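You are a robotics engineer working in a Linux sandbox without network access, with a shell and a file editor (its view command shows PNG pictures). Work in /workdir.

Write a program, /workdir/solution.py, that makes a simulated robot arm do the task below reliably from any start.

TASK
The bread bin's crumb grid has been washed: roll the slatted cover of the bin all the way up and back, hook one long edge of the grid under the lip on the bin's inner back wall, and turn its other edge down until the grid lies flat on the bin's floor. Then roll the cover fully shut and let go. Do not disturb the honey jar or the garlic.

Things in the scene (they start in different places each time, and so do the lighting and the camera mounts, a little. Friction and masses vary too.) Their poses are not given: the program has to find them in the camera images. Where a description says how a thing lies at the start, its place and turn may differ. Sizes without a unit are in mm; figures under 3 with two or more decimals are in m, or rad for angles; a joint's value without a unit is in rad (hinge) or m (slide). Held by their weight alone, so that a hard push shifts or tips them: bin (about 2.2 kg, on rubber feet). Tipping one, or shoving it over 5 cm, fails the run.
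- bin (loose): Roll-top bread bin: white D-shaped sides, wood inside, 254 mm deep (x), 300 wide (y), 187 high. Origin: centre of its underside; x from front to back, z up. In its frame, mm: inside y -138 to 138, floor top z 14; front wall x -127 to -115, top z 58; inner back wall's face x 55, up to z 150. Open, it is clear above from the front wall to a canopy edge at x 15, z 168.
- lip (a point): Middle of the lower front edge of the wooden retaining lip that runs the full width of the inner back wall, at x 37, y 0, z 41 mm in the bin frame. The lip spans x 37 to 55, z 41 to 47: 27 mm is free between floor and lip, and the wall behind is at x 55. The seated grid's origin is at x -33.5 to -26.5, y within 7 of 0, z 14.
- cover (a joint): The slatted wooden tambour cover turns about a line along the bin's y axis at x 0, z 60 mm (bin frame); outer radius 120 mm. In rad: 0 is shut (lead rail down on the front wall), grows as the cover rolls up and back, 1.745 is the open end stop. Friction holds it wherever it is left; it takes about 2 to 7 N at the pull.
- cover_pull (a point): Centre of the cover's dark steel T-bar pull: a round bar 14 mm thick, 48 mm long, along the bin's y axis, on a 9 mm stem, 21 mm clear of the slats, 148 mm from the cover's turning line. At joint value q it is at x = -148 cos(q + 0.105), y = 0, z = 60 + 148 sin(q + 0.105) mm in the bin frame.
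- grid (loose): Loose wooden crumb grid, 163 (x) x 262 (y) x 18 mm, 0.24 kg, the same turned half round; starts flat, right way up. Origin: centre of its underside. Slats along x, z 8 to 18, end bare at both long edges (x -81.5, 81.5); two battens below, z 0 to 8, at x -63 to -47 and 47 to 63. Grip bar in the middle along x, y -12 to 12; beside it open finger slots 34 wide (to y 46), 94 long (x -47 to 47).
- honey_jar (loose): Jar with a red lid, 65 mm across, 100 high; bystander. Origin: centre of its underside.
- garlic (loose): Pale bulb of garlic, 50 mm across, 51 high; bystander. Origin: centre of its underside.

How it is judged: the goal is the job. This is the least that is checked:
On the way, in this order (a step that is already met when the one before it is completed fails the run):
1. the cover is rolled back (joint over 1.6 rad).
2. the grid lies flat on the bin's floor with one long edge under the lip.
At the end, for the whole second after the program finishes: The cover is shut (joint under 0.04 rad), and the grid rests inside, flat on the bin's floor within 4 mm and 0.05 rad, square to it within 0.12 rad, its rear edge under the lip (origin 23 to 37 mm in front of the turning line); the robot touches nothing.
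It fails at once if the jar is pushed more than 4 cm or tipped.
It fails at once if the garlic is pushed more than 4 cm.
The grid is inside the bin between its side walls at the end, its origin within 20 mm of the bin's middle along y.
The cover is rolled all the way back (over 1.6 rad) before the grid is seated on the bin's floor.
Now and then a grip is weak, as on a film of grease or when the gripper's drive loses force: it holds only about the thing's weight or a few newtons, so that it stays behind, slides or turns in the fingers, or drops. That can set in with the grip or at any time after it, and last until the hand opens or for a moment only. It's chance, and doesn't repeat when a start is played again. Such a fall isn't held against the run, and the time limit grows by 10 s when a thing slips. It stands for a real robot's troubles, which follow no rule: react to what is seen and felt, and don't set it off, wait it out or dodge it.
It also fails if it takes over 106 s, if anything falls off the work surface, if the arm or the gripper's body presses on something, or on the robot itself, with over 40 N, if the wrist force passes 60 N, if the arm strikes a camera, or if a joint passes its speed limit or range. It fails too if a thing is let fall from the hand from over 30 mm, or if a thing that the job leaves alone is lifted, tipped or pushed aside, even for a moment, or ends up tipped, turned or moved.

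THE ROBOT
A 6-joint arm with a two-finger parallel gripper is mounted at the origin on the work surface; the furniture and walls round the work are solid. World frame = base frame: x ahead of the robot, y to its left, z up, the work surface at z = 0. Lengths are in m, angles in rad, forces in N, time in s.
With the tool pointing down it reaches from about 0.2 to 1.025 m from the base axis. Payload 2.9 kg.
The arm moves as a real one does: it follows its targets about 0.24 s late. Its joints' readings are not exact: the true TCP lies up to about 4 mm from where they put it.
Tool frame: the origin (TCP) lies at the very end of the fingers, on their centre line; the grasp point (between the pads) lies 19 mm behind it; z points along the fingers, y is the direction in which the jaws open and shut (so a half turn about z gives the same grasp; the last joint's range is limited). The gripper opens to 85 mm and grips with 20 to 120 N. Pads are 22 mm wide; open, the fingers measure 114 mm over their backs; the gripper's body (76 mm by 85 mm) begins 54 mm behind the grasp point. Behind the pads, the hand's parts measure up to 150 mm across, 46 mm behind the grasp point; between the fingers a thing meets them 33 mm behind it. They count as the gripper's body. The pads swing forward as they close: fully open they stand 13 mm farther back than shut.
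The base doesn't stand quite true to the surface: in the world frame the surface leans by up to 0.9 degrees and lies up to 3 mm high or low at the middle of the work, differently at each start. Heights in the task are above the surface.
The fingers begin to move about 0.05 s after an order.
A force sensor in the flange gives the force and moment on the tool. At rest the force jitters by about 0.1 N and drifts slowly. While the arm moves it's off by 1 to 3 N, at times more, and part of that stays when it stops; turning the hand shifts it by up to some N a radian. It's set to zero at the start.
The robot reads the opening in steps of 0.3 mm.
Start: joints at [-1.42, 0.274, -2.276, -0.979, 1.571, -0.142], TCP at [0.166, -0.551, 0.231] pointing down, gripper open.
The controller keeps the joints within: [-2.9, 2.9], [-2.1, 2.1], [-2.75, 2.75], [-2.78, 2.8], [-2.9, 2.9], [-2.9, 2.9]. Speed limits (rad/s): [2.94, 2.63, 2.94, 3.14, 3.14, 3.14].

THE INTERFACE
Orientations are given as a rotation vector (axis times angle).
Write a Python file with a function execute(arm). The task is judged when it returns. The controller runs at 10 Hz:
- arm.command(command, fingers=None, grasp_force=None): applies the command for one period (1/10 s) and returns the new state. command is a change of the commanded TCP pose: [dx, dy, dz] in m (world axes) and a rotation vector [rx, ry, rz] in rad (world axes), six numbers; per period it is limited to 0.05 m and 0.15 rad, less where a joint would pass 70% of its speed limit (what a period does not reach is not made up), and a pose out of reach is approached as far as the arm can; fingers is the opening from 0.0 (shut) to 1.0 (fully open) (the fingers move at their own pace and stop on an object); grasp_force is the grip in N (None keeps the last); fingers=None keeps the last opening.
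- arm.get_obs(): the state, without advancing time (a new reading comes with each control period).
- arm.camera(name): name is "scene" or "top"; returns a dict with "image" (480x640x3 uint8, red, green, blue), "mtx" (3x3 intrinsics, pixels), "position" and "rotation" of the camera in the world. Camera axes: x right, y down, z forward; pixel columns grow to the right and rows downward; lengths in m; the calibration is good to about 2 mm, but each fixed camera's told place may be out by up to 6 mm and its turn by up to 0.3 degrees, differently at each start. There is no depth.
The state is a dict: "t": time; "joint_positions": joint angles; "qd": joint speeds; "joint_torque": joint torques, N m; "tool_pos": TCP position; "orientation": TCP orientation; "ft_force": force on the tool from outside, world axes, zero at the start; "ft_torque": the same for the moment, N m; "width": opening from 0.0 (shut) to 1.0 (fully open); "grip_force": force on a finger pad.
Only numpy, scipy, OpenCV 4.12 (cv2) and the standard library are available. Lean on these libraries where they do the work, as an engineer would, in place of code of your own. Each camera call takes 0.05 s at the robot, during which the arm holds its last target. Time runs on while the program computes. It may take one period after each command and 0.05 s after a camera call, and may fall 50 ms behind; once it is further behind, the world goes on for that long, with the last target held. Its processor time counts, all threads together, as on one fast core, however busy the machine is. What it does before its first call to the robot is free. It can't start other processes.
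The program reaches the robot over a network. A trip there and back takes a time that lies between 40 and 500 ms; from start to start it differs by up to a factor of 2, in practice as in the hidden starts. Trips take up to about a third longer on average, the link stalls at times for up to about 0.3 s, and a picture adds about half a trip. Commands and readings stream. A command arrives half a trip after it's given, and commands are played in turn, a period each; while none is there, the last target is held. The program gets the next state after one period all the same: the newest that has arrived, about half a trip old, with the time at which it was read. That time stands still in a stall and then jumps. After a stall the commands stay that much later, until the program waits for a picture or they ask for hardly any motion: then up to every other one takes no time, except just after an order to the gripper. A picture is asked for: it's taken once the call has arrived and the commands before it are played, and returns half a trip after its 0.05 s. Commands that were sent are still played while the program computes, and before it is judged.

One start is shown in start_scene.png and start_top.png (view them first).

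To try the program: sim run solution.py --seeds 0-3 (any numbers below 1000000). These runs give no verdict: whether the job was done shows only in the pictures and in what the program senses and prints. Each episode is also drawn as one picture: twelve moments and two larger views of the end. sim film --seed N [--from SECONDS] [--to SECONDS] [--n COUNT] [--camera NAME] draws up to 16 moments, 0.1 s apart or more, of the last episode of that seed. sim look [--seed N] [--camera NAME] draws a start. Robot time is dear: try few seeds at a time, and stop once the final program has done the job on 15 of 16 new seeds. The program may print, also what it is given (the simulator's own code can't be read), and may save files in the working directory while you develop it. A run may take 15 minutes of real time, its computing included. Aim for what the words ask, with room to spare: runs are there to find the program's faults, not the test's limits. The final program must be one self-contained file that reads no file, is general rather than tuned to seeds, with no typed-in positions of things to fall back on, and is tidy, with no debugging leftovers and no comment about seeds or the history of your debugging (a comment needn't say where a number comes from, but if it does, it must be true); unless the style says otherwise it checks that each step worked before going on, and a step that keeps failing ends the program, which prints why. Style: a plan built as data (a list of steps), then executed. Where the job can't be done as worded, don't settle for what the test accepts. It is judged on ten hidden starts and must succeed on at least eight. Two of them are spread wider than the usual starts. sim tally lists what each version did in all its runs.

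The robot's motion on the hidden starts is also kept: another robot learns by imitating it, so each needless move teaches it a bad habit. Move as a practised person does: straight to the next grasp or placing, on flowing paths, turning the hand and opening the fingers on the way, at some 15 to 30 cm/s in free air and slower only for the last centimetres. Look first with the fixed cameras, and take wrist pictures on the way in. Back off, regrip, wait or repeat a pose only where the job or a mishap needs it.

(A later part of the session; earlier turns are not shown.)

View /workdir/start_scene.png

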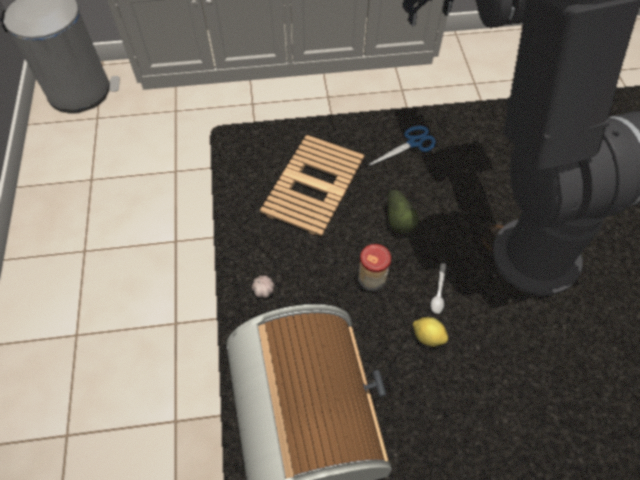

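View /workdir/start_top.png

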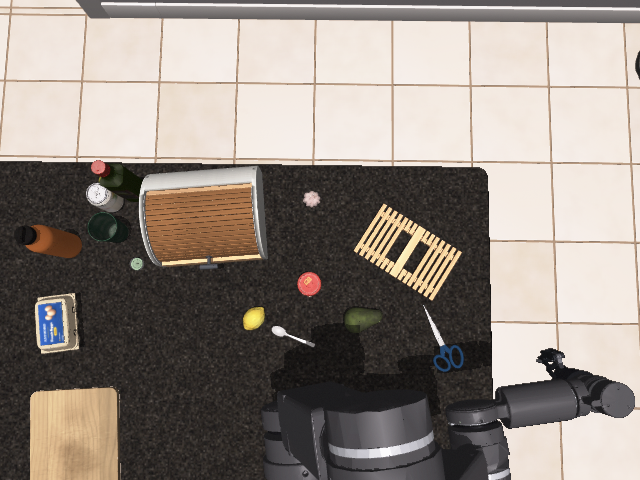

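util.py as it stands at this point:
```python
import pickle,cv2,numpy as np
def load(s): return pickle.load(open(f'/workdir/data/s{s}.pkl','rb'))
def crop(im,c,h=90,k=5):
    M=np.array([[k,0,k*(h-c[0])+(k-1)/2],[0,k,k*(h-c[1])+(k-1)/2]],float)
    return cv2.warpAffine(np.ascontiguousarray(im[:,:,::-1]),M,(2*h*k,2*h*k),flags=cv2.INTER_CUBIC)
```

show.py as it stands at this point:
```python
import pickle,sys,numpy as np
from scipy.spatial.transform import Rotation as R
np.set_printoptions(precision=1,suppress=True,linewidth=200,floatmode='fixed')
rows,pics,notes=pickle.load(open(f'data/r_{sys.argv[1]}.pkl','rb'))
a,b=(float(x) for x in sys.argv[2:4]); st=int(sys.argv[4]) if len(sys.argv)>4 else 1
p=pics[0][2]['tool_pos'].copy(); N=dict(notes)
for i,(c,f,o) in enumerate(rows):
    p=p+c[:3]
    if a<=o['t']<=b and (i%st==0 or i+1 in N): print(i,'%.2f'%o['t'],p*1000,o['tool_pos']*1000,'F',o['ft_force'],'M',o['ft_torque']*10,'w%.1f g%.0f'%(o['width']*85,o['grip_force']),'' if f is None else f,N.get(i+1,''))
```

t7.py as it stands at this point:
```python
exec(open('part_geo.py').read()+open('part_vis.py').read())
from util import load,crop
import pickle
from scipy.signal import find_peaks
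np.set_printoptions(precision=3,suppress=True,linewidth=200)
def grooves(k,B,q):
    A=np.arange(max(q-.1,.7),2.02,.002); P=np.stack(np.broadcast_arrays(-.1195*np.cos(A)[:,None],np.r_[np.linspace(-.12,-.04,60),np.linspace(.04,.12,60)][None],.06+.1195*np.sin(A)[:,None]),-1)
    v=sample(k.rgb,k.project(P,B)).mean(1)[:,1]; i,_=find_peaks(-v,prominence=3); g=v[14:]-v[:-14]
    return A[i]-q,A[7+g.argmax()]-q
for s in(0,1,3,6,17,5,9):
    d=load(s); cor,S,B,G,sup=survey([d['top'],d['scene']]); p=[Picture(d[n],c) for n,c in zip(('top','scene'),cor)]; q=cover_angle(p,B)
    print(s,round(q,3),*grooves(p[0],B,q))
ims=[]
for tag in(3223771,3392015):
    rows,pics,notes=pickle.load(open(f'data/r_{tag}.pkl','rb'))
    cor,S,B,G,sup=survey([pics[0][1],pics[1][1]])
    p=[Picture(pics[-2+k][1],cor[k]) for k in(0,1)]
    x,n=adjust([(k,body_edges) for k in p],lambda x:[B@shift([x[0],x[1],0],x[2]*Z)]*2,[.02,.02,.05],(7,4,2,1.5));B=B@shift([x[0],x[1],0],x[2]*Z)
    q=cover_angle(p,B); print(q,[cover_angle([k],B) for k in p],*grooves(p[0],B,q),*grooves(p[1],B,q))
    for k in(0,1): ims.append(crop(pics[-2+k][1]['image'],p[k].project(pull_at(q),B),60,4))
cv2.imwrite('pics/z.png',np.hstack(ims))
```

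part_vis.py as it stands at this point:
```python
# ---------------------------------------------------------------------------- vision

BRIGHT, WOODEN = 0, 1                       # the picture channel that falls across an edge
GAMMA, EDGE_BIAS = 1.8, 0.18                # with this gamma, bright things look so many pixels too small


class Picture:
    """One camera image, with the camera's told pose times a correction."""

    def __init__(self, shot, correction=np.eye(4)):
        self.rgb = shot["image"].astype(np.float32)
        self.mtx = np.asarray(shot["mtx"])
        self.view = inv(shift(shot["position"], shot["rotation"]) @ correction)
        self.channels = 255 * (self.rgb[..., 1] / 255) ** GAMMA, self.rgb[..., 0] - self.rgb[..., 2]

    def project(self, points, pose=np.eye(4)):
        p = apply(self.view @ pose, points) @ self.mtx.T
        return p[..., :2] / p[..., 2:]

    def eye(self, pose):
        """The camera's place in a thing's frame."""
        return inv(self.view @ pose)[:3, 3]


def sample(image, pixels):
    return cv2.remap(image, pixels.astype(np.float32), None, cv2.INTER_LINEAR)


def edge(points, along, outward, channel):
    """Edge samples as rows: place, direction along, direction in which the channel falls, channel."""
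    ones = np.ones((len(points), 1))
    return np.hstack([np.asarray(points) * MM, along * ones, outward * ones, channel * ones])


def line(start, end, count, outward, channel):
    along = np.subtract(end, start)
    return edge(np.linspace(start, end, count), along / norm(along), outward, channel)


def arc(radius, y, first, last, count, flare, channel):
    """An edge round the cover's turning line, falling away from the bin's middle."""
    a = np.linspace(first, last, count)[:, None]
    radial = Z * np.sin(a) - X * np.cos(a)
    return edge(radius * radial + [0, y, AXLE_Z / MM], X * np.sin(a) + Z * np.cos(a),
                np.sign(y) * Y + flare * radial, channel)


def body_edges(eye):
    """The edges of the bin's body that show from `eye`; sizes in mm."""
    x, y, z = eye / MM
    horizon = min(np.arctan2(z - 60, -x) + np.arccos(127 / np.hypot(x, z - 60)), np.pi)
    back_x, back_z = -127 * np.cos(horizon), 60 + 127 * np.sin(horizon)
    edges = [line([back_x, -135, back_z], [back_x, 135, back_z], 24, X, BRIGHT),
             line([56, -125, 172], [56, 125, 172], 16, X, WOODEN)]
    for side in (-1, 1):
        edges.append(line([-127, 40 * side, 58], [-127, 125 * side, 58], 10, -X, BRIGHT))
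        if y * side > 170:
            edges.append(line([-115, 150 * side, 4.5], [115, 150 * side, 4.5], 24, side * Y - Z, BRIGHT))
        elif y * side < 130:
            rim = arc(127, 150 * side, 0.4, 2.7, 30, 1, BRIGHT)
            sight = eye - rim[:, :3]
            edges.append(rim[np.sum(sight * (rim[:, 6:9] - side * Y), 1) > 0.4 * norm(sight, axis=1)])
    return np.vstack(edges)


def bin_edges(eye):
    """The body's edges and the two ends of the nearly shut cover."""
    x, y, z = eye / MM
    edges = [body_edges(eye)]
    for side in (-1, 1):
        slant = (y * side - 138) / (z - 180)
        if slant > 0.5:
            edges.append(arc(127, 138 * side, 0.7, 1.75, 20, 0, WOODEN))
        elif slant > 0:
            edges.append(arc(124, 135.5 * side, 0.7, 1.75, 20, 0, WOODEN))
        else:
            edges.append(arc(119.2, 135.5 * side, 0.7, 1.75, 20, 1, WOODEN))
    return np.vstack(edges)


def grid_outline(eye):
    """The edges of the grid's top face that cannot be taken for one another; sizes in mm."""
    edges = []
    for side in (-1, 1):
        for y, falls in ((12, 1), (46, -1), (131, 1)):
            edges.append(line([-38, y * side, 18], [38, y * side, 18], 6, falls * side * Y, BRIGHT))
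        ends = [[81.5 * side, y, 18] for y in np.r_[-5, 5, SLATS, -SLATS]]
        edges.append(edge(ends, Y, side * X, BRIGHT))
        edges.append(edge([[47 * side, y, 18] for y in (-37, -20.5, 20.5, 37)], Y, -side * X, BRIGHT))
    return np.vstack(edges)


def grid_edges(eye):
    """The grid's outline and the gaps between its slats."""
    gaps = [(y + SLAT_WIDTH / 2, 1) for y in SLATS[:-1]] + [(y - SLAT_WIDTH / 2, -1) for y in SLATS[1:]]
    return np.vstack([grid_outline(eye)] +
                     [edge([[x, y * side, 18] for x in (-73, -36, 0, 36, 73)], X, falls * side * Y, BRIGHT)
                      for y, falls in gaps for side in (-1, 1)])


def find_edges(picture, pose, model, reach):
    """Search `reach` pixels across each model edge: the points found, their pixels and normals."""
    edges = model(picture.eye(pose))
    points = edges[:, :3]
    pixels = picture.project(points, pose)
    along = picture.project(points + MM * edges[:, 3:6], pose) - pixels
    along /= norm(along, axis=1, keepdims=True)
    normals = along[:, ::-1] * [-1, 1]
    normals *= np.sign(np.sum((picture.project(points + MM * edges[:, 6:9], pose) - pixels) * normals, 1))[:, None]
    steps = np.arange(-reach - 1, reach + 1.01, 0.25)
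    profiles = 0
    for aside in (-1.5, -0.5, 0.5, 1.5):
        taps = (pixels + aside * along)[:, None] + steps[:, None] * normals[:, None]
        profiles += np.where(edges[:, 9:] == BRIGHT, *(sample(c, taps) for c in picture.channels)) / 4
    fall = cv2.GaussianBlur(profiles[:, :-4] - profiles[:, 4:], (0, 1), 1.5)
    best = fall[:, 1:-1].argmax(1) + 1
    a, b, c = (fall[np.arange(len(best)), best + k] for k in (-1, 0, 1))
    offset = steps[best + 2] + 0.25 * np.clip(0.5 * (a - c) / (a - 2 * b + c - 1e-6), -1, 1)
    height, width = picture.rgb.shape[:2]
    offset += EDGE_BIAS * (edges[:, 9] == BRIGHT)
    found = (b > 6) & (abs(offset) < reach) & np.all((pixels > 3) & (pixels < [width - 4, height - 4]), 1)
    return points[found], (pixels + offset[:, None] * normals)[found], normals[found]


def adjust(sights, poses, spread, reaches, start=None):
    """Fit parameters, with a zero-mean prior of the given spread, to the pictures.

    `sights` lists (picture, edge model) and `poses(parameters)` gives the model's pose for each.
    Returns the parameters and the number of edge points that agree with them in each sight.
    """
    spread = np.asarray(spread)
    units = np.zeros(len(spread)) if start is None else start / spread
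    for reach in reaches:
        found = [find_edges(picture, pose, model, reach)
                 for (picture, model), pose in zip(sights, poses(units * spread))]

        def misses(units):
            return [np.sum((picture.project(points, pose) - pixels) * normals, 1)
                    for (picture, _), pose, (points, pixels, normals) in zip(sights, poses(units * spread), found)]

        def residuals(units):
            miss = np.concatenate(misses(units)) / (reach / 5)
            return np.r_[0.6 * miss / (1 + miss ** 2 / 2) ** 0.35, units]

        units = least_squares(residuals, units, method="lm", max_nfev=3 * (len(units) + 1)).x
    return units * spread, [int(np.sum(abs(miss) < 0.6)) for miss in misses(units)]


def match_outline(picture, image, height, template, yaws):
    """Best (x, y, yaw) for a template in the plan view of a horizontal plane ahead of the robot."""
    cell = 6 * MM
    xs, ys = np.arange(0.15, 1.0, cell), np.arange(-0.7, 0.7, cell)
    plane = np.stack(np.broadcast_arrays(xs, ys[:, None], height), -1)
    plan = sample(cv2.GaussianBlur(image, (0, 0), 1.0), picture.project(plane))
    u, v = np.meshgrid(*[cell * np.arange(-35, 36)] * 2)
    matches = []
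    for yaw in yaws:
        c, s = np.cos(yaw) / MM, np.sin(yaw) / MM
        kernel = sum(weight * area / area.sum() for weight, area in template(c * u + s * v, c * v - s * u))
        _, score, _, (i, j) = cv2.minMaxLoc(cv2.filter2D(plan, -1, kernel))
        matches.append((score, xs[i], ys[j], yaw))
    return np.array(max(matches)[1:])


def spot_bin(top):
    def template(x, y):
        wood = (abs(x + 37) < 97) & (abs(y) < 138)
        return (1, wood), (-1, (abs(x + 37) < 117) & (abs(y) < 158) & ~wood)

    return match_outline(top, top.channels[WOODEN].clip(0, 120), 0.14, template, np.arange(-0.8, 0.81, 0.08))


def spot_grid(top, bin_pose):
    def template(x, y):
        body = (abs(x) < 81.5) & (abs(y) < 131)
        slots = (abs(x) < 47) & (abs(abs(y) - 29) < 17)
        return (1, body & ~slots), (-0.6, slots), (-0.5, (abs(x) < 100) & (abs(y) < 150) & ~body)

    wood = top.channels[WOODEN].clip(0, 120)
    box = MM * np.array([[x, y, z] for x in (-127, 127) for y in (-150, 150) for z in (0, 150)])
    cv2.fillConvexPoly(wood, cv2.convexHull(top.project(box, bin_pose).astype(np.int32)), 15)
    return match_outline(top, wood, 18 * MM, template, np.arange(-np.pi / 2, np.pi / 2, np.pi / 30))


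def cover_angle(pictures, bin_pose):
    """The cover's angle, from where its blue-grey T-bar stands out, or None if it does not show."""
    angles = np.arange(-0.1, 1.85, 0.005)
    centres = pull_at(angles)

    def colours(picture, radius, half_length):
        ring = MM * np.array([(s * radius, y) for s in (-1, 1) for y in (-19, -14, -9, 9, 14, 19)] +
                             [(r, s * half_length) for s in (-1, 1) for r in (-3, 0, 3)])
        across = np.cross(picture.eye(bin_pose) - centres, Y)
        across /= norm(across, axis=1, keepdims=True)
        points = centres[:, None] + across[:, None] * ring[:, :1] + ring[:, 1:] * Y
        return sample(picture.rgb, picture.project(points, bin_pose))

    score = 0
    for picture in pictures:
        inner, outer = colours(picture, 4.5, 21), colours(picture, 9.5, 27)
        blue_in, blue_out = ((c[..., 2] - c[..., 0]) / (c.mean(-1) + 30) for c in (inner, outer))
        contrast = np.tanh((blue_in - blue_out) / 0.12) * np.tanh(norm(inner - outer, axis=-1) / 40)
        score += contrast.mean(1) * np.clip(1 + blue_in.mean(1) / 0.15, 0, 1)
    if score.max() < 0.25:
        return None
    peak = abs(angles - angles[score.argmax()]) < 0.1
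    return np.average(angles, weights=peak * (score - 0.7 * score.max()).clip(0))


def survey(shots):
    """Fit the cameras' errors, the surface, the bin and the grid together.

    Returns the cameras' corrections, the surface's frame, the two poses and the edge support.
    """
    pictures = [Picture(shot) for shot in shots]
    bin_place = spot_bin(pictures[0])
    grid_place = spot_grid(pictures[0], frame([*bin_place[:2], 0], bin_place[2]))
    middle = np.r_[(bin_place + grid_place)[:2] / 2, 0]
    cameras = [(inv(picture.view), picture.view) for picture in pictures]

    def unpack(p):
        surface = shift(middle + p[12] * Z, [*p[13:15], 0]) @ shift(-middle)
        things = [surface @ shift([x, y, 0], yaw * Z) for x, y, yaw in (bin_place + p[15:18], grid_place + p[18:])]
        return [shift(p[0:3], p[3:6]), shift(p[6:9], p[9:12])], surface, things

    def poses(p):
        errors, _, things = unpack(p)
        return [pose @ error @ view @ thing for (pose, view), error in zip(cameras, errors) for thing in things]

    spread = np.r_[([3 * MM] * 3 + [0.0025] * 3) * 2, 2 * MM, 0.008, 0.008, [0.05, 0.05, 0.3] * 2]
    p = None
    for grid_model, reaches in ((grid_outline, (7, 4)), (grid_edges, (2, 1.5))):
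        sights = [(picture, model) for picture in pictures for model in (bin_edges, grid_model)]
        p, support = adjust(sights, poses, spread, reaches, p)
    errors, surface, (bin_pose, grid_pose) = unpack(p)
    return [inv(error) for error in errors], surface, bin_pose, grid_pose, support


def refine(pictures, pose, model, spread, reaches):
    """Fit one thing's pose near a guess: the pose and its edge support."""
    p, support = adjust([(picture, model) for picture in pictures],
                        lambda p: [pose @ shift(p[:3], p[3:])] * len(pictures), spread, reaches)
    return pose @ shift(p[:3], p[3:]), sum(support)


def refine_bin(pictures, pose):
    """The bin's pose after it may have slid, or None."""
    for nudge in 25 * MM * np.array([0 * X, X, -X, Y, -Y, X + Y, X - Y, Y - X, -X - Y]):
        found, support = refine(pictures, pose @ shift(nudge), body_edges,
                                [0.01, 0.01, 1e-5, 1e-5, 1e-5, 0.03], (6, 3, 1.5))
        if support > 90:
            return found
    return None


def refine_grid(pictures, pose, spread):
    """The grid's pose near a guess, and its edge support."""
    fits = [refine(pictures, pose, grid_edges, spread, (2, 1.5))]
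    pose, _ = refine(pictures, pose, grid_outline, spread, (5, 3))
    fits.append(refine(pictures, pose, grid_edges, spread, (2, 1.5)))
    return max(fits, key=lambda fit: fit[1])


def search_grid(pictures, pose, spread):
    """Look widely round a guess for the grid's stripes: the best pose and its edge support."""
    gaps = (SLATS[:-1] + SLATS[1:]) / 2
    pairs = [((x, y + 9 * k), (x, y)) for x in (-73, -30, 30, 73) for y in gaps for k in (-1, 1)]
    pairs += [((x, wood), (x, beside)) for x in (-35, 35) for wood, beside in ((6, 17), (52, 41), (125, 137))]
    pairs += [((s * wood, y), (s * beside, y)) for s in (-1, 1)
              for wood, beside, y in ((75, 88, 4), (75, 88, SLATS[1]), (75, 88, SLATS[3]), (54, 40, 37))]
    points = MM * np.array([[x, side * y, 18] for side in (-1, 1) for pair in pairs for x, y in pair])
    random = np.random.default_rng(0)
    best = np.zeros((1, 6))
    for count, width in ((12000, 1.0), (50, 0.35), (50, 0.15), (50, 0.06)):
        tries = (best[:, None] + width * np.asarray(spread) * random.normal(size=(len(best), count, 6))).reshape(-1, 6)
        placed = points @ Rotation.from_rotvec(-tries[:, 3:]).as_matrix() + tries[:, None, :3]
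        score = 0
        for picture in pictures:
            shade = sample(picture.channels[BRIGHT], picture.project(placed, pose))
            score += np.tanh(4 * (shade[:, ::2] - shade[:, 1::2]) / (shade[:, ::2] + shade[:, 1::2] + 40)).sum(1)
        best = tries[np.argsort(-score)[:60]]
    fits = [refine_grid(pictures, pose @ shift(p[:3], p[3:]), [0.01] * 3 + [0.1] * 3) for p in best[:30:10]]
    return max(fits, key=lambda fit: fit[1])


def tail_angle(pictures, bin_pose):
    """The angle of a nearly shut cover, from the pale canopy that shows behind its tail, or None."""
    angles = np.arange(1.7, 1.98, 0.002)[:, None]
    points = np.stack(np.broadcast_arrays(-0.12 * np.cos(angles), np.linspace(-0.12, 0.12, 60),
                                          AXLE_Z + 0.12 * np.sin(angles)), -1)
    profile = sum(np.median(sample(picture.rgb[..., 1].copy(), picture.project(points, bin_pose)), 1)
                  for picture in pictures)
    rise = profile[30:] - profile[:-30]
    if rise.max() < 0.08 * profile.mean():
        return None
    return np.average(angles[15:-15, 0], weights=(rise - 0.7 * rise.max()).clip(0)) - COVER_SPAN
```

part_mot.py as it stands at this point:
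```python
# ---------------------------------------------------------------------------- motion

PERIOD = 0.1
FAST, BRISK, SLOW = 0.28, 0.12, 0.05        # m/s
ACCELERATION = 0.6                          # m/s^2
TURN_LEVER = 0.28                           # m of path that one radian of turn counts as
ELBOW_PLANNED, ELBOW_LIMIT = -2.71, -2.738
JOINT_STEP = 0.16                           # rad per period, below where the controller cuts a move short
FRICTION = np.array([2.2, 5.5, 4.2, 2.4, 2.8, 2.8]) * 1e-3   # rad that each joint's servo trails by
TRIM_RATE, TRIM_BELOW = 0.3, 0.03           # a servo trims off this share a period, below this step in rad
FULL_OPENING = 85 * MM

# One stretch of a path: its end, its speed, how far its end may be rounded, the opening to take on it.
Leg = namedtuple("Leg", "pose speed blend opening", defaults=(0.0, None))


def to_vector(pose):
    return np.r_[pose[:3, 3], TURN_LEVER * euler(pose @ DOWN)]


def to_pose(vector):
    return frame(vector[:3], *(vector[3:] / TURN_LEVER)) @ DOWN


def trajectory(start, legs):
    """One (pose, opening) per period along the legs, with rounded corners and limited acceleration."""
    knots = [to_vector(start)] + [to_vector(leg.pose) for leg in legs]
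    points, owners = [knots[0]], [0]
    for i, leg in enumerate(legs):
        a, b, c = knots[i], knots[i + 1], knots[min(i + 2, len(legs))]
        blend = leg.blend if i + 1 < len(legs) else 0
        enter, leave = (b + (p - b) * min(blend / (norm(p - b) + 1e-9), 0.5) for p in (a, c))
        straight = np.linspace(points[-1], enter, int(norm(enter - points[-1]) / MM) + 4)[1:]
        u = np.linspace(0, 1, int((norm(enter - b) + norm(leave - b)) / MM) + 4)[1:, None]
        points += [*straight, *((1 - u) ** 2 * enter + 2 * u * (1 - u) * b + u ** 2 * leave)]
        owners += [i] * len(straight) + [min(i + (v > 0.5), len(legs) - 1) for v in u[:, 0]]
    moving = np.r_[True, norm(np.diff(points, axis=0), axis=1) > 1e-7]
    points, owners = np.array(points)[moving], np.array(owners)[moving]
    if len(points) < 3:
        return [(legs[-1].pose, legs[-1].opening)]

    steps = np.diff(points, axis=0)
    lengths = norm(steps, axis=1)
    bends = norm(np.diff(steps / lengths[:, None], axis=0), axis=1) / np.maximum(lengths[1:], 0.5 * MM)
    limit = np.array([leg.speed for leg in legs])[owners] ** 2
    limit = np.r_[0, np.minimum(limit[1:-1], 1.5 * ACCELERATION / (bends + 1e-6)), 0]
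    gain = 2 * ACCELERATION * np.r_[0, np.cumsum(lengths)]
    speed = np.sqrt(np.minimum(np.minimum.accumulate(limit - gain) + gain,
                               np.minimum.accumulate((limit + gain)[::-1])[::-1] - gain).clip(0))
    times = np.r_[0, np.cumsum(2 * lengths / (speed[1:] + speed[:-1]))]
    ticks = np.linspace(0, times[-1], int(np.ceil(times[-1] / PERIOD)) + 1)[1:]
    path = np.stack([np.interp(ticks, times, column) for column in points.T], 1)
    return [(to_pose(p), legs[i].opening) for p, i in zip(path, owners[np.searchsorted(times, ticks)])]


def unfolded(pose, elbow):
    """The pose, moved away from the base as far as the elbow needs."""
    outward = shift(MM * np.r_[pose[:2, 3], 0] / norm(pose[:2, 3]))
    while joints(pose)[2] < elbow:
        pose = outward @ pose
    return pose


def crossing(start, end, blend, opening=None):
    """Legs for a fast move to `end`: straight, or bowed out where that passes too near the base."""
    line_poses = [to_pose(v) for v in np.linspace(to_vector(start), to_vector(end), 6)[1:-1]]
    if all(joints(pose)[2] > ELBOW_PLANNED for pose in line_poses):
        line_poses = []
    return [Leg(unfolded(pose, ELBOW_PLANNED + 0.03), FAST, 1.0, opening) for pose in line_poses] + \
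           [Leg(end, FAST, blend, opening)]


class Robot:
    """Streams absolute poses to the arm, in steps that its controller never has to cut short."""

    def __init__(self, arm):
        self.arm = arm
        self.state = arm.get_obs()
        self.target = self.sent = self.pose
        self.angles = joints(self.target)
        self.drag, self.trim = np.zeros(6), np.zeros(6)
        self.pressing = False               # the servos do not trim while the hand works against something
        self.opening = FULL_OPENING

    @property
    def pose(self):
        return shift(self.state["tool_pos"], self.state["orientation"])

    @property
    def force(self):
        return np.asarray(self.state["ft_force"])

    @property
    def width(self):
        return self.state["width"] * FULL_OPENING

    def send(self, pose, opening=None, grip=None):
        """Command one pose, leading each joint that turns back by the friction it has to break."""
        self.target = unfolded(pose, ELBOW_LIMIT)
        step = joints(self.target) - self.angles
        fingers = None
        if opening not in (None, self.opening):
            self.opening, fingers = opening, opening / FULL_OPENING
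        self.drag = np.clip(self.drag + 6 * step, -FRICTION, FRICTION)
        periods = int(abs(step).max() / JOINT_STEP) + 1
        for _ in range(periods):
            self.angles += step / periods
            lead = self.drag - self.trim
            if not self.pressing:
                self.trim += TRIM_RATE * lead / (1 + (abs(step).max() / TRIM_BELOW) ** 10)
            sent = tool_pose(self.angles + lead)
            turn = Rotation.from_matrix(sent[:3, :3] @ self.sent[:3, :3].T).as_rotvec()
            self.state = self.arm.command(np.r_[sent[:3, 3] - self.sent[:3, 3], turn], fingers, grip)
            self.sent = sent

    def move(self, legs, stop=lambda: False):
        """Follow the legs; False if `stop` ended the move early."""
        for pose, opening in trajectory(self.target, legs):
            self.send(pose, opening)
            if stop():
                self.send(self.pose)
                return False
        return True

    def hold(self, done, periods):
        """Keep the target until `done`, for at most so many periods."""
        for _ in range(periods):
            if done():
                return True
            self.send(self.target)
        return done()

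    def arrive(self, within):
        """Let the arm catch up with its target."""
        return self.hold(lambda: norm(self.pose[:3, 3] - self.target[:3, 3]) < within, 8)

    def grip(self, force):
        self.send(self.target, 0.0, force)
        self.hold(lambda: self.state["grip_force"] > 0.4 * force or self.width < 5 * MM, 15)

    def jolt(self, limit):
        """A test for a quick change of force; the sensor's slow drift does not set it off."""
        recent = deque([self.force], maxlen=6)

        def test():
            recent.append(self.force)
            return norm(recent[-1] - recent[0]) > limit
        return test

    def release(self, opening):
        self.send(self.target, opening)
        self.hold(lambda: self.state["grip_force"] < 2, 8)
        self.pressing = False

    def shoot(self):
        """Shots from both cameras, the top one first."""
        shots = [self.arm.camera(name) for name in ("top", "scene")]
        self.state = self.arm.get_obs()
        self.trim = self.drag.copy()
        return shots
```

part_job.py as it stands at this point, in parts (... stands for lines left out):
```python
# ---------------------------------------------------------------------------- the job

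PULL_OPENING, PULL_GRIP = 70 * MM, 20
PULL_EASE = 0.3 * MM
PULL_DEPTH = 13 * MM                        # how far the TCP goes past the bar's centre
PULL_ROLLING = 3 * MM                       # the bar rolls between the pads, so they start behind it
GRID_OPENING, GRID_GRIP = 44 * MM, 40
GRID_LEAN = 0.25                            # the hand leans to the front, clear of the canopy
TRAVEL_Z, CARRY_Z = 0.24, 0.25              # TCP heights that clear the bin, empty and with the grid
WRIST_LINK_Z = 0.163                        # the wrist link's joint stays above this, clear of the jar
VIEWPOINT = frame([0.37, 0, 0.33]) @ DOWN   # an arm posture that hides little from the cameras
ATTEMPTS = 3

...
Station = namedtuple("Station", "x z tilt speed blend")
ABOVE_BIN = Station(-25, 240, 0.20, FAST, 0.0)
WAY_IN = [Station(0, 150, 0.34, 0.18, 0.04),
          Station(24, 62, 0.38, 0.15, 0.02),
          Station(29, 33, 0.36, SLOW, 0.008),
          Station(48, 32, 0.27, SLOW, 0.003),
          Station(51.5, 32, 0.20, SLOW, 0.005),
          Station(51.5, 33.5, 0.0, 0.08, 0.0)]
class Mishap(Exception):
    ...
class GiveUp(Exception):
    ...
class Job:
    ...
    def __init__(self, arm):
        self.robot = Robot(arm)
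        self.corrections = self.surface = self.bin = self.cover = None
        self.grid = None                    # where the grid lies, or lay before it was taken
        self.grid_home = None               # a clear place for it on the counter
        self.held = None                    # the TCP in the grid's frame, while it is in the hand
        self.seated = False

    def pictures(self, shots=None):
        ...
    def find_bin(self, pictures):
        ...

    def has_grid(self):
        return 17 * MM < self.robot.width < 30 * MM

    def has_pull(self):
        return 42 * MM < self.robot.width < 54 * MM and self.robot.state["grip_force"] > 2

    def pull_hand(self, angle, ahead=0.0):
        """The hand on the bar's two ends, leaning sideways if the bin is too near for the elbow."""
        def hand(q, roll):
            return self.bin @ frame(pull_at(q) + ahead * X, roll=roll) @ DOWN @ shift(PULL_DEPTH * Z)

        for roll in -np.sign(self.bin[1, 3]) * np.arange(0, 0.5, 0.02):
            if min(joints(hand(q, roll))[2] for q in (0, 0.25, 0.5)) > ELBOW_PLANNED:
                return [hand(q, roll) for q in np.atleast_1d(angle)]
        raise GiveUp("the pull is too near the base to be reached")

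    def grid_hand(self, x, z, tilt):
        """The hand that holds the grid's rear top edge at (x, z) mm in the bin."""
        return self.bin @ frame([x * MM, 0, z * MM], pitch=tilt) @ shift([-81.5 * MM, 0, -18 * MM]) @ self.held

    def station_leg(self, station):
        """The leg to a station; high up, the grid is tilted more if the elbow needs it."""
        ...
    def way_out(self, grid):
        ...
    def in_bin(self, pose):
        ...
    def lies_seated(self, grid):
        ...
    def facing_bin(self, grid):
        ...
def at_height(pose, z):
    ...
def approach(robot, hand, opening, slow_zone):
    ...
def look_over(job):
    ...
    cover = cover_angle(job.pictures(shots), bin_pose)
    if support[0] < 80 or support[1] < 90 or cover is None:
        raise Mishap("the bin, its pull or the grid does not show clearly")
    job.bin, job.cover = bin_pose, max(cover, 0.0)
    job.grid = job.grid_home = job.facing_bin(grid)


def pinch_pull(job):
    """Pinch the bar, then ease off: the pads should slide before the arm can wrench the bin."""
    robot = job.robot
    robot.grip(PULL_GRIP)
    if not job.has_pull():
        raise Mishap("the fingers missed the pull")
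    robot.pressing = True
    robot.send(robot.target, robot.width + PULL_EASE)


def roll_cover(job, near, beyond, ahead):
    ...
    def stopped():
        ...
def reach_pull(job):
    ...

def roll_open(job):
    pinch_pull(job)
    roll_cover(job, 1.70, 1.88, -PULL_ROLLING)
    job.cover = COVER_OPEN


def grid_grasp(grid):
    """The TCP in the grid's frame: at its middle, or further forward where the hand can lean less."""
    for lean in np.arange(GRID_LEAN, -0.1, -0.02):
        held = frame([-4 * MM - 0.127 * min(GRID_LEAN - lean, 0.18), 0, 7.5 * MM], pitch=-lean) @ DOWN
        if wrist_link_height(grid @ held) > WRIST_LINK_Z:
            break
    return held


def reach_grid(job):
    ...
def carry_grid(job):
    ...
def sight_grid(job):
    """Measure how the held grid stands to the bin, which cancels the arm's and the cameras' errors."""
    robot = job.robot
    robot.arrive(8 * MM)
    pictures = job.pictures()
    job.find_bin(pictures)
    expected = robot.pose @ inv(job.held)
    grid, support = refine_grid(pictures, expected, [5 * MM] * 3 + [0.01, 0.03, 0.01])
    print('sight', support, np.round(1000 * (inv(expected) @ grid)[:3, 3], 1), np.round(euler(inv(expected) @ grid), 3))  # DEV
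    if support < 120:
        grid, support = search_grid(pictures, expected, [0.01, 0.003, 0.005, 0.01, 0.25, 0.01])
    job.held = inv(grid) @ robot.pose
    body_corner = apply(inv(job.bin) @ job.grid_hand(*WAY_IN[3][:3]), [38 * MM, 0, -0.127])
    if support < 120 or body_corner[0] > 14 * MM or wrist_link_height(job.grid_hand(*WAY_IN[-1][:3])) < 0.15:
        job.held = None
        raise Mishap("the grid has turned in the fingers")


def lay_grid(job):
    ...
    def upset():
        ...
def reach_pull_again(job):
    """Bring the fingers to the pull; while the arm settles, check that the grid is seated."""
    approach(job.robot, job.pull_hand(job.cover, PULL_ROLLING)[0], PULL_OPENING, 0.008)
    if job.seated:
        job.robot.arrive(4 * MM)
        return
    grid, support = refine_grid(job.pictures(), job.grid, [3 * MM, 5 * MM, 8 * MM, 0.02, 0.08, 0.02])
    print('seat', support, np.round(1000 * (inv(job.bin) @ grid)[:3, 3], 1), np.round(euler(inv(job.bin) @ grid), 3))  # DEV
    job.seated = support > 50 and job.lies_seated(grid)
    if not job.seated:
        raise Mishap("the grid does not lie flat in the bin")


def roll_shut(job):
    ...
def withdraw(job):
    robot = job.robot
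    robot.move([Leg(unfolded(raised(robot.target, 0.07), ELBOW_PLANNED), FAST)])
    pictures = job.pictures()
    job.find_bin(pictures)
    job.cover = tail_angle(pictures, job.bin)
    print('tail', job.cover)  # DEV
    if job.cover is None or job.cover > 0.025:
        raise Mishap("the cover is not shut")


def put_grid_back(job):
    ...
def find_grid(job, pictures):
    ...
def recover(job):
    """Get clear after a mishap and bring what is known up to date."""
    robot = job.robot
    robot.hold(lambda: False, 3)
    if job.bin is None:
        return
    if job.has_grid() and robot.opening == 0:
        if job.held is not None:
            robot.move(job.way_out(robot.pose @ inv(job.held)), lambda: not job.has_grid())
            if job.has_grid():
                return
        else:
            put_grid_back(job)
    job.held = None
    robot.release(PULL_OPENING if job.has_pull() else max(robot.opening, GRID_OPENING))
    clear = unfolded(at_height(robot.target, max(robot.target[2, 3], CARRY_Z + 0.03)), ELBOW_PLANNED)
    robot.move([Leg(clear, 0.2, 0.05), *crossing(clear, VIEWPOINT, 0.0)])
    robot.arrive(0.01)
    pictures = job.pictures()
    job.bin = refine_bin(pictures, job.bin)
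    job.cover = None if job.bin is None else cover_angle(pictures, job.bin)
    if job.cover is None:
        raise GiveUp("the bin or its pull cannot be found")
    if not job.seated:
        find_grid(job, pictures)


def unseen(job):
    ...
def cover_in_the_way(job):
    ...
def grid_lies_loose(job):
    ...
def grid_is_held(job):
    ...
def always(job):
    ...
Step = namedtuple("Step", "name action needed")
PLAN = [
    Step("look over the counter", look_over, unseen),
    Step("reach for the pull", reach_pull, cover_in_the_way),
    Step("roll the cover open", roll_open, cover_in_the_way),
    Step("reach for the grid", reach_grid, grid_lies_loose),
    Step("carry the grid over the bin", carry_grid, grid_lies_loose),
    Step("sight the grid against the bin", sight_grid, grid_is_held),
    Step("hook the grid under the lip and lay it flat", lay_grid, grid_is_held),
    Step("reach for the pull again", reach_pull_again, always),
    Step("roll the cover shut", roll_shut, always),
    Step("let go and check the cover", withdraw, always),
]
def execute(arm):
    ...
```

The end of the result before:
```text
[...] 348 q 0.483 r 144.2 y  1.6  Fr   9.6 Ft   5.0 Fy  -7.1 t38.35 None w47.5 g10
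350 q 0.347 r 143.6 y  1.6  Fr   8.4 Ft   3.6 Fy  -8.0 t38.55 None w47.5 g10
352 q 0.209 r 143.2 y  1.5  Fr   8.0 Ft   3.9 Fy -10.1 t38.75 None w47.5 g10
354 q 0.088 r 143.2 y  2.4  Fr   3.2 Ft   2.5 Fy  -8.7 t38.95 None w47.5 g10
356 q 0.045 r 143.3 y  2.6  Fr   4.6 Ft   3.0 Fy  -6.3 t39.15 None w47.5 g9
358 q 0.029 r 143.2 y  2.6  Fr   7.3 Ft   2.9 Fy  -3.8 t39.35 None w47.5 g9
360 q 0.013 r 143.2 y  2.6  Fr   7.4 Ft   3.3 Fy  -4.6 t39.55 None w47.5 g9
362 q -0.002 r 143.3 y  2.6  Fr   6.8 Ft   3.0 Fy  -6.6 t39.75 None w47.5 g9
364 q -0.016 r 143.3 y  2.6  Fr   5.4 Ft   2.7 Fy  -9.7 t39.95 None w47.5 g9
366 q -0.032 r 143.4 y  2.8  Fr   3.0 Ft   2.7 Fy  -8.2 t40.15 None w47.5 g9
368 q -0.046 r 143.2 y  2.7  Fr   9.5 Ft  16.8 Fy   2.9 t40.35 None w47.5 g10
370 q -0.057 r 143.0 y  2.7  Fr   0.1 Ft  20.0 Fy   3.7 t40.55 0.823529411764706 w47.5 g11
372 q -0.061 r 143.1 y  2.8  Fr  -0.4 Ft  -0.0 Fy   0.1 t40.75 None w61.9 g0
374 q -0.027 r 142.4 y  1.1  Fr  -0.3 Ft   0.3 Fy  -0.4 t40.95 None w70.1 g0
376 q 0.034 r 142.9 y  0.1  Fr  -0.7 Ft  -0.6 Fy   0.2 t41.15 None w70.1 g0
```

```bash
cd /workdir; cat > t7.py <<'E'
exec(open('part_geo.py').read()+open('part_vis.py').read())
from util import load,crop
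import pickle
from scipy.signal import find_peaks
np.set_printoptions(precision=3,suppress=True,linewidth=200)
A=np.arange(.9,2.0,.002); P=np.stack(np.broadcast_arrays(-.1195*np.cos(A)[:,None],np.linspace(-.12,.12,120)[None],.06+.1195*np.sin(A)[:,None]),-1)
def prof(k,B): return sample(k.rgb,k.project(P,B)).mean(1)[:,1]
def phase(k,B):
    v=prof(k,B); v=v-cv2.blur(v[:,None],(1,57))[:,0]; m=(A>1.0)&(A<1.69)
    z=-(v*np.exp(2j*np.pi*(A-1.69)/.115))[m].mean(); return np.angle(z)/2/np.pi*.115,abs(z)
ims=[]
for tag in(3223771,3392015):
    rows,pics,notes=pickle.load(open(f'data/r_{tag}.pkl','rb'))
    cor,S,B,G,sup=survey([pics[0][1],pics[1][1]])
    p=[Picture(pics[-2+k][1],cor[k]) for k in(0,1)]; B=refine_bin(p,B)
    for k in p:
        v=prof(k,B); i,_=find_peaks(-v,prominence=3); print(A[i],np.array(phase(k,B)),tail_angle([k],B),v[A>1.72][::5].round())
    for k in(0,1): ims.append(crop(pics[-2+k][1]['image'],p[k].project(pull_at(1.2),B),60,4))
cv2.imwrite('pics/z.png',np.hstack(ims))
for s in range(24):
    d=load(s); cor,S,B,G,sup=survey([d['top'],d['scene']]); p=[Picture(d[n],c) for n,c in zip(('top','scene'),cor)]; q=cover_angle(p,B)
    a=np.array([phase(k,B) for k in p]); print(s,'%.3f'%q,(a[:,0]-q+.0575)%.115-.0575,a[:,1],tail_angle(p,B),'y %.2f'%B[1,3])
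E
python3 t7.py
```

View /workdir/pics/z.png

```text
[1.004 1.12  1.234 1.348 1.464 1.58  1.694 1.796 1.926] [0.003 7.206] 0.02587340033665808 [133. 137. 138. 137. 135. 134. 132. 130. 129. 140. 159. 171. 176. 180. 185. 188. 188. 183. 176. 171. 169. 169. 171. 175. 179. 182. 181. 176.]
[1.002 1.114 1.23  1.346 1.462 1.578 1.694 1.792 1.936] [-0.     3.897] 0.02687325542992225 [135. 139. 141. 141. 140. 138. 136. 134. 136. 144. 156. 166. 173. 177. 180. 183. 185. 184. 182. 178. 174. 172. 171. 173. 176. 178. 180. 179.]
[1.004 1.118 1.234 1.348 1.464 1.58  1.694 1.77  1.908] [0.003 5.741] 0.01174256801885254 [130. 133. 132. 130. 129. 128. 129. 133. 142. 162. 185. 199. 205. 207. 209. 208. 205. 199. 194. 193. 195. 197. 200. 203. 204. 203. 199. 193.]
[1.336 1.45  1.568 1.684 1.928] [-0.009  1.811] 0.010702225203875093 [131. 132. 133. 132. 132. 132. 135. 142. 154. 168. 182. 192. 199. 203. 206. 207. 207. 206. 203. 201. 199. 198. 199. 201. 203. 204. 203. 202.]
0 0.368 [ 0.002 -0.001] [7.304 3.826] -0.029662777966126486 y 0.29
1 0.031 [-0.016 -0.028] [5.696 1.768] 0.022687155794517855 y -0.31
2 0.266 [-0.007 -0.01 ] [7.781 3.468] -0.041079823622276024 y 0.25
3 0.045 [-0.003 -0.007] [7.085 2.477] 0.05041329900769531 y -0.31
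4 0.224 [-0.005 -0.006] [13.523  6.098] 0.03314963172113172 y 0.22
5 0.391 [0.001 0.004] [9.158 3.17 ] -0.02621571301545167 y -0.32
6 0.057 [-0.007 -0.004] [9.722 4.106] 0.0554734582413543 y 0.22
7 0.195 [-0.001  0.002] [7.697 2.667] -0.0015361183056277206 y -0.23
8 0.189 [ 0.001 -0.002] [10.141  4.197] 0.007884453967862415 y 0.27
9 0.193 [-0.016 -0.03 ] [7.945 2.172] 0.08629478570613469 y -0.33
10 0.377 [0.004 0.002] [5.427 3.505] -0.037024493612186404 y 0.27
11 0.260 [0.004 0.005] [7.181 3.301] -0.012676648144067881 y 0.23
12 0.336 [0.003 0.005] [7.643 2.266] 0.025362447635830287 y -0.22
13 0.394 [-0.  0.] [6.555 2.598] -0.02637320109410446 y -0.33
14 0.234 [-0.011 -0.002] [7.092 2.203] 0.030312178531787914 y -0.21
15 0.376 [0.017 0.016] [8.866 5.442] -0.03845029809891387 y 0.26
16 0.308 [0.009 0.008] [9.47  2.962] 0.0066899561292277365 y -0.24
17 0.028 [-0.012 -0.009] [6.043 3.325] 0.018946158054326867 y 0.23
18 0.056 [ 0.001 -0.005] [7.298 3.013] 0.06430158690417187 y -0.28
19 0.362 [0.001 0.004] [9.031 3.251] -0.056048820528473264 y -0.32
20 0.162 [0.012 0.006] [4.307 2.754] None y -0.23
21 0.272 [0.003 0.   ] [8.709 5.828] -0.021344042020024157 y 0.25
22 0.227 [-0.001  0.007] [8.743 2.36 ] 0.02753370982156622 y -0.29
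23 0.194 [ 0.    -0.007] [6.149 3.397] -0.0050605174270694775 y 0.23
```

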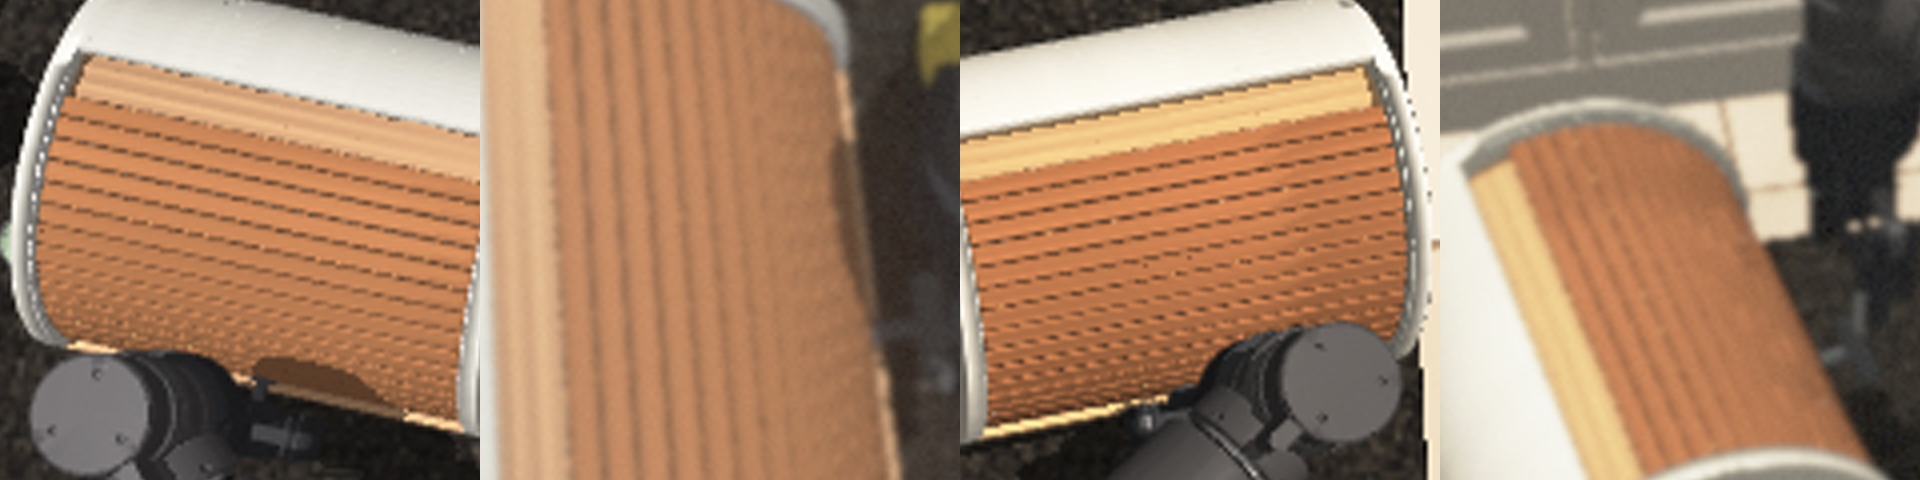

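```bash
cd /workdir; python3 show.py 3392015 13.9 15.8 | cut -c1-125; python3 - <<'E'
s=open('part_vis.py').read()
a=s.index("def tail_angle")
s=s[:a]
s=s.replace('''def cover_angle(''','''def cover_colours(picture, bin_pose, angles):
    """Colours along the cover's width, one row for each angle round the turning line."""
    points = np.stack(np.broadcast_arrays(-0.1195 * np.cos(angles)[:, None], np.linspace(-0.12, 0.12, 120),
                                          AXLE_Z + 0.1195 * np.sin(angles)[:, None]), -1)
    return sample(picture.rgb, picture.project(points, bin_pose))


def groove_angle(pictures, bin_pose, near):
    """The cover's angle from the grooves between its slats, which repeat: the one nearest to `near`."""
    angles = np.arange(1.0, 1.0 + 6 * GROOVE_PITCH, GROOVE_PITCH / 55)
    shade = sum(cover_colours(picture, bin_pose, angles)[..., 1].mean(1) for picture in pictures)
    depth = np.polyval(np.polyfit(angles, shade, 3), angles) - shade
    phase = np.angle(depth @ np.exp(2j * np.pi * (angles - GROOVE_AT - near) / GROOVE_PITCH))
    return near + GROOVE_PITCH * phase / (2 * np.pi)


def cover_is_shut(pictures, bin_pose):
    """The grooves are in their shut places, and the paler canopy shows just behind the cover's tail."""
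    def paleness(first, last):
        colours = np.vstack([cover_colours(picture, bin_pose, np.linspace(first, last, 6)) for picture in pictures])
        return np.median(colours[..., 1] / (colours[..., 0] + 1))

    print('shut', paleness(1.85, 1.9) - paleness(1.6, 1.78), groove_angle(pictures, bin_pose, 0.0))  # DEV
    return paleness(1.85, 1.9) > paleness(1.6, 1.78) + 0.04 and abs(groove_angle(pictures, bin_pose, 0.0)) < 0.02


def cover_angle(''')
s=s.replace('''    return np.average(angles, weights=peak * (score - 0.7 * score.max()).clip(0))
''','''    angle = np.average(angles, weights=peak * (score - 0.7 * score.max()).clip(0))
    return groove_angle(pictures, bin_pose, angle) if angle < 0.9 else angle
''')
open('part_vis.py','w').write(s)
s=open('part_geo.py').read()
import re
s=re.sub(r"COVER_SPAN.*\n","GROOVE_AT, GROOVE_PITCH = 1.692, 0.115      # rad: one groove of the shut cover, and their spacing\n",s)
open('part_geo.py','w').write(s)

s=open('part_mot.py').read()
s=s.replace("        self.pressing = False               # the servos do not trim while the hand works against something\n","        self.light_grip = None              # the pad force to keep while working the cover\n")
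s=s.replace("            if not self.pressing:\n","            if self.light_grip is None:     # the servos do not trim while the hand works against something\n")
s=s.replace("        fingers = None\n","""        fingers = None
        if self.light_grip is not None:
            opening = self.opening + EASE_GAIN * (self.state["grip_force"] - self.light_grip)
""")
s=s.replace("FULL_OPENING =","EASE_GAIN = 0.004 * MM                      # opening per period and newton of excess pad force\nFULL_OPENING =",1)
s=s.replace("                self.send(self.pose)\n","                self.target = self.pose\n")
s=s.replace('''        self.send(self.target, opening)
        self.hold(lambda: self.state["grip_force"] < 2, 8)
        self.pressing = False
''','''        self.light_grip = None
        self.send(self.target, opening)
        self.hold(lambda: self.state["grip_force"] < 2, 8)
''')
s=s.replace('''    def jolt(''','''    def ease_grip(self, force):
        """From now on hold with about this pad force, less than the gripper's least setting."""
        self.opening, self.light_grip = self.width + 0.1 * MM, force

    def jolt(''')
open('part_mot.py','w').write(s)

s=open('part_job.py').read()
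s=s.replace("PULL_OPENING, PULL_GRIP = 70 * MM, 20\nPULL_EASE = 0.3 * MM\n","PULL_OPENING, PULL_GRIP, PULL_LIGHT_GRIP = 70 * MM, 20, 11\n")
s=s.replace("PULL_ROLLING = 3 * MM                       # the bar rolls between the pads, so they start behind it\n","PULL_CREEP = 0.015                          # the pads gain this share of the way on the turning bar,\nPULL_HEADROOM = 2 * MM                      # so they start this far behind its centre\n")
a=s.index("    def pull_hand"); b=s.index("    def grid_hand")
s=s[:a]+'''    def pull_hands(self, angles, way):
        """The hand on the bar's two ends as the cover is rolled open (way 1) or shut (way -1).

        It leans sideways if the bin is too near for the elbow.
        """
        def hand(angle, roll):
            place = pull_at(angle) + PULL_CREEP * (pull_at(angle) - pull_at(self.cover))
            place += [-way * PULL_HEADROOM, self.side_error, 0]
            return self.bin @ frame(place, roll=roll) @ DOWN @ shift(PULL_DEPTH * Z)

        for roll in -np.sign(self.bin[1, 3]) * np.arange(0, 0.5, 0.02):
            if min(joints(hand(angle, roll))[2] for angle in (0, 0.25, 0.5)) > ELBOW_PLANNED:
                return [hand(angle, roll) for angle in angles]
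        raise GiveUp("the pull is too near the base to be reached")

'''+s[b:]
s=s.replace("        self.seated = False\n","        self.side_error = 0.0               # arm against cameras, along the bin's y\n        self.seated = False\n",1)
a=s.index("def pinch_pull"); b=s.index("def grid_grasp")
s=s[:a]+'''def roll_cover(job, near, beyond):
    """Pinch the pull, roll the cover briskly to `near`, go on slowly until its stop is felt, let go.

    The pinch is light, so that the pads slide before the stiff arm can wrench the bin.
    """
    robot = job.robot
    robot.grip(PULL_GRIP)
    if not job.has_pull():
        raise Mishap("the fingers missed the pull")
    robot.ease_grip(PULL_LIGHT_GRIP)
    way = np.sign(beyond - near)
    angles = np.linspace(job.cover, near, 16)[1:] if way * (near - job.cover) > 0 else []
    *sweep, at_near, at_beyond = job.pull_hands([*angles, near, beyond], way)
    onward = (at_beyond - at_near)[:3, 3] / norm((at_beyond - at_near)[:3, 3])
    efforts = []

    def stopped():
        if (robot.pose - at_near)[:3, 3] @ onward > -12 * MM:
            efforts.append(-robot.force @ onward)
        return not job.has_pull() or len(efforts) > 2 and efforts[-1] > np.median(efforts) + 6

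    if robot.move([Leg(hand, 0.1, 0.02) for hand in sweep] + [Leg(at_beyond, 0.016)], stopped):
        robot.hold(stopped, 4)
    slipped = not job.has_pull()
    robot.release(PULL_OPENING)
    if slipped:
        raise Mishap("the pull slipped out of the fingers")


def reach_pull(job):
    approach(job.robot, *job.pull_hands([job.cover], 1), PULL_OPENING, 0.012)
    job.robot.arrive(4 * MM)


def roll_open(job):
    roll_cover(job, 1.70, 1.84)
    job.cover = COVER_OPEN


'''+s[b:]
s=s.replace("approach(job.robot, job.pull_hand(job.cover, PULL_ROLLING)[0],","approach(job.robot, *job.pull_hands([job.cover], -1),")
s=s.replace("    pinch_pull(job)\n    roll_cover(job, 0.05, -0.1, PULL_ROLLING)","    roll_cover(job, 0.04, -0.07)")
s=s.replace('''    job.cover = tail_angle(pictures, job.bin)
    print('tail', job.cover)  # DEV
    if job.cover is None or job.cover > 0.025:
''','''    if not cover_is_shut(pictures, job.bin):
''')
s=s.replace('''        raise Mishap("the grid has turned in the fingers")
''','''        raise Mishap("the grid has turned in the fingers")
    job.side_error = np.clip(job.held[1, 3], -8 * MM, 8 * MM)
''')
s=s.replace("    robot.release(PULL_OPENING if job.has_pull() else max(robot.opening, GRID_OPENING))","    robot.release(PULL_OPENING if robot.width > GRID_OPENING else GRID_OPENING)")
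open('part_job.py','w').write(s)
E
cat > t7.py <<'E'
exec(open('part_geo.py').read()+open('part_vis.py').read())
from util import load
import pickle
for tag in(3223771,3392015):
    rows,pics,notes=pickle.load(open(f'data/r_{tag}.pkl','rb'))
    cor,S,B,G,sup=survey([pics[0][1],pics[1][1]])
    p=[Picture(pics[-2+k][1],cor[k]) for k in(0,1)]; B=refine_bin(p,B); print(cover_is_shut(p,B))
for s in range(24):
    d=load(s); cor,S,B,G,sup=survey([d['top'],d['scene']]); p=[Picture(d[n],c) for n,c in zip(('top','scene'),cor)]; q=cover_angle(p,B)
    print(s,'%.3f'%q,end=' '); cover_is_shut(p,B)
E
python3 t7.py
```

```text
129 14.22 [573.5 344.5   5.3] [572.9 345.5   5.6] F [-1.5 10.5  1.8] M [-0.8  0.9  1.8] w43.9 g0 0.0 
130 14.32 [573.5 344.5   5.3] [573.3 344.9   5.5] F [-1.7 10.5  1.6] M [-1.0  0.9  1.8] w42.6 g0  
131 14.43 [573.5 344.5   5.3] [573.6 344.3   5.3] F [2.2 3.7 4.9] M [-10.5  -8.2  -1.6] w28.2 g3  
132 14.53 [573.5 344.5   5.3] [573.8 344.1   5.5] F [-2.3 11.1  2.0] M [0.2 1.2 2.2] w22.9 g41  
133 14.62 [571.8 343.8  12.0] [573.9 344.0   5.5] F [-2.1 11.2  2.1] M [0.4 1.3 2.2] w22.9 g41  
134 14.72 [572.3 343.9  19.7] [573.9 344.0   5.5] F [-2.1 11.1  2.0] M [0.6 1.5 1.8] w22.9 g41  
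135 14.82 [572.5 344.1  33.8] [573.9 344.0   5.5] F [-2.1 10.9  2.2] M [0.6 1.6 1.9] w22.9 g41  
136 14.93 [572.5 344.0  54.5] [573.8 343.8   6.5] F [-1.6 10.3 -1.4] M [-1.5  1.6  1.9] w22.9 g40  
137 15.03 [572.3 344.0  80.8] [572.6 343.3  12.1] F [-1.4  9.4 -2.1] M [-1.7  2.0  1.7] w22.9 g39  
138 15.12 [572.2 343.9 108.6] [572.3 343.1  24.7] F [-1.9  9.9 -1.6] M [-1.5  1.9  1.7] w22.3 g39  
139 15.22 [572.2 343.6 136.3] [572.8 343.4  42.2] F [-1.7 10.3 -0.2] M [-1.0  1.3  1.7] w13.4 g0  
140 15.32 [578.5 342.9  87.3] [573.3 343.5  64.2] F [-1.3 10.0 -0.0] M [-0.9  1.1  1.8] w0.3 g0  
141 15.43 [575.3 341.3  40.4] [573.6 343.7  89.7] F [-1.3  9.3  2.0] M [-0.9  1.1  1.7] w0.0 g0  
142 15.53 [575.3 341.3  40.4] [576.2 344.6 114.6] F [-2.3 10.9  4.7] M [-0.5  0.8  1.9] w0.0 g0  
143 15.62 [574.6 341.9  41.0] [578.1 344.1 110.0] F [-2.3 10.3  4.5] M [-0.5  0.5  1.8] w0.0 g0  
144 15.72 [574.0 342.3  41.3] [577.6 342.5  79.5] F [-1.5 10.5  0.3] M [-0.8  0.8  1.7] w0.0 g0  
shut 0.11380732 -0.0008534808862959677
True
shut 0.20813692 -0.0024788316557598153
True
0 0.366 shut -0.013932943 0.02139313560928443
1 0.009 shut 0.20496744 0.00921066173961514
2 0.255 shut -0.003294289 0.025373180562923703
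3 0.039 shut 0.1305272 0.03884470858973113
4 0.216 shut -0.0026678443 -0.013803352704056164
5 0.391 shut -0.0017783642 0.045910164096074166
6 0.048 shut 0.14622974 0.04822316271574527
7 0.192 shut -0.011263788 -0.03840146509430837
8 0.186 shut -0.0021772385 -0.04384876987798736
9 0.171 shut -0.0089995265 0.056495895891059404
10 0.377 shut -0.004830718 0.03230730439495168
11 0.263 shut -0.0042817593 0.033119838436366705
12 0.337 shut -0.013872266 -0.007765768156214262
13 0.392 shut 0.00074613094 0.0467200630056241
14 0.223 shut -0.017649531 -0.0065732077559328755
15 0.391 shut -0.0025838614 0.045821398301555585
16 0.315 shut -0.0016570687 -0.030280272262018397
17 0.014 shut 0.14696884 0.013710938608967322
18 0.053 shut 0.11320919 0.05255713204350865
19 0.361 shut -0.0044341683 0.016328708883655174
20 0.170 shut -2.6762486e-05 0.0547704401377191
21 0.271 shut -0.0009531975 0.04146583538498828
22 0.225 shut -0.0050911903 -0.004939026512765433
23 0.189 shut -0.008858323 -0.04060829433326415
```

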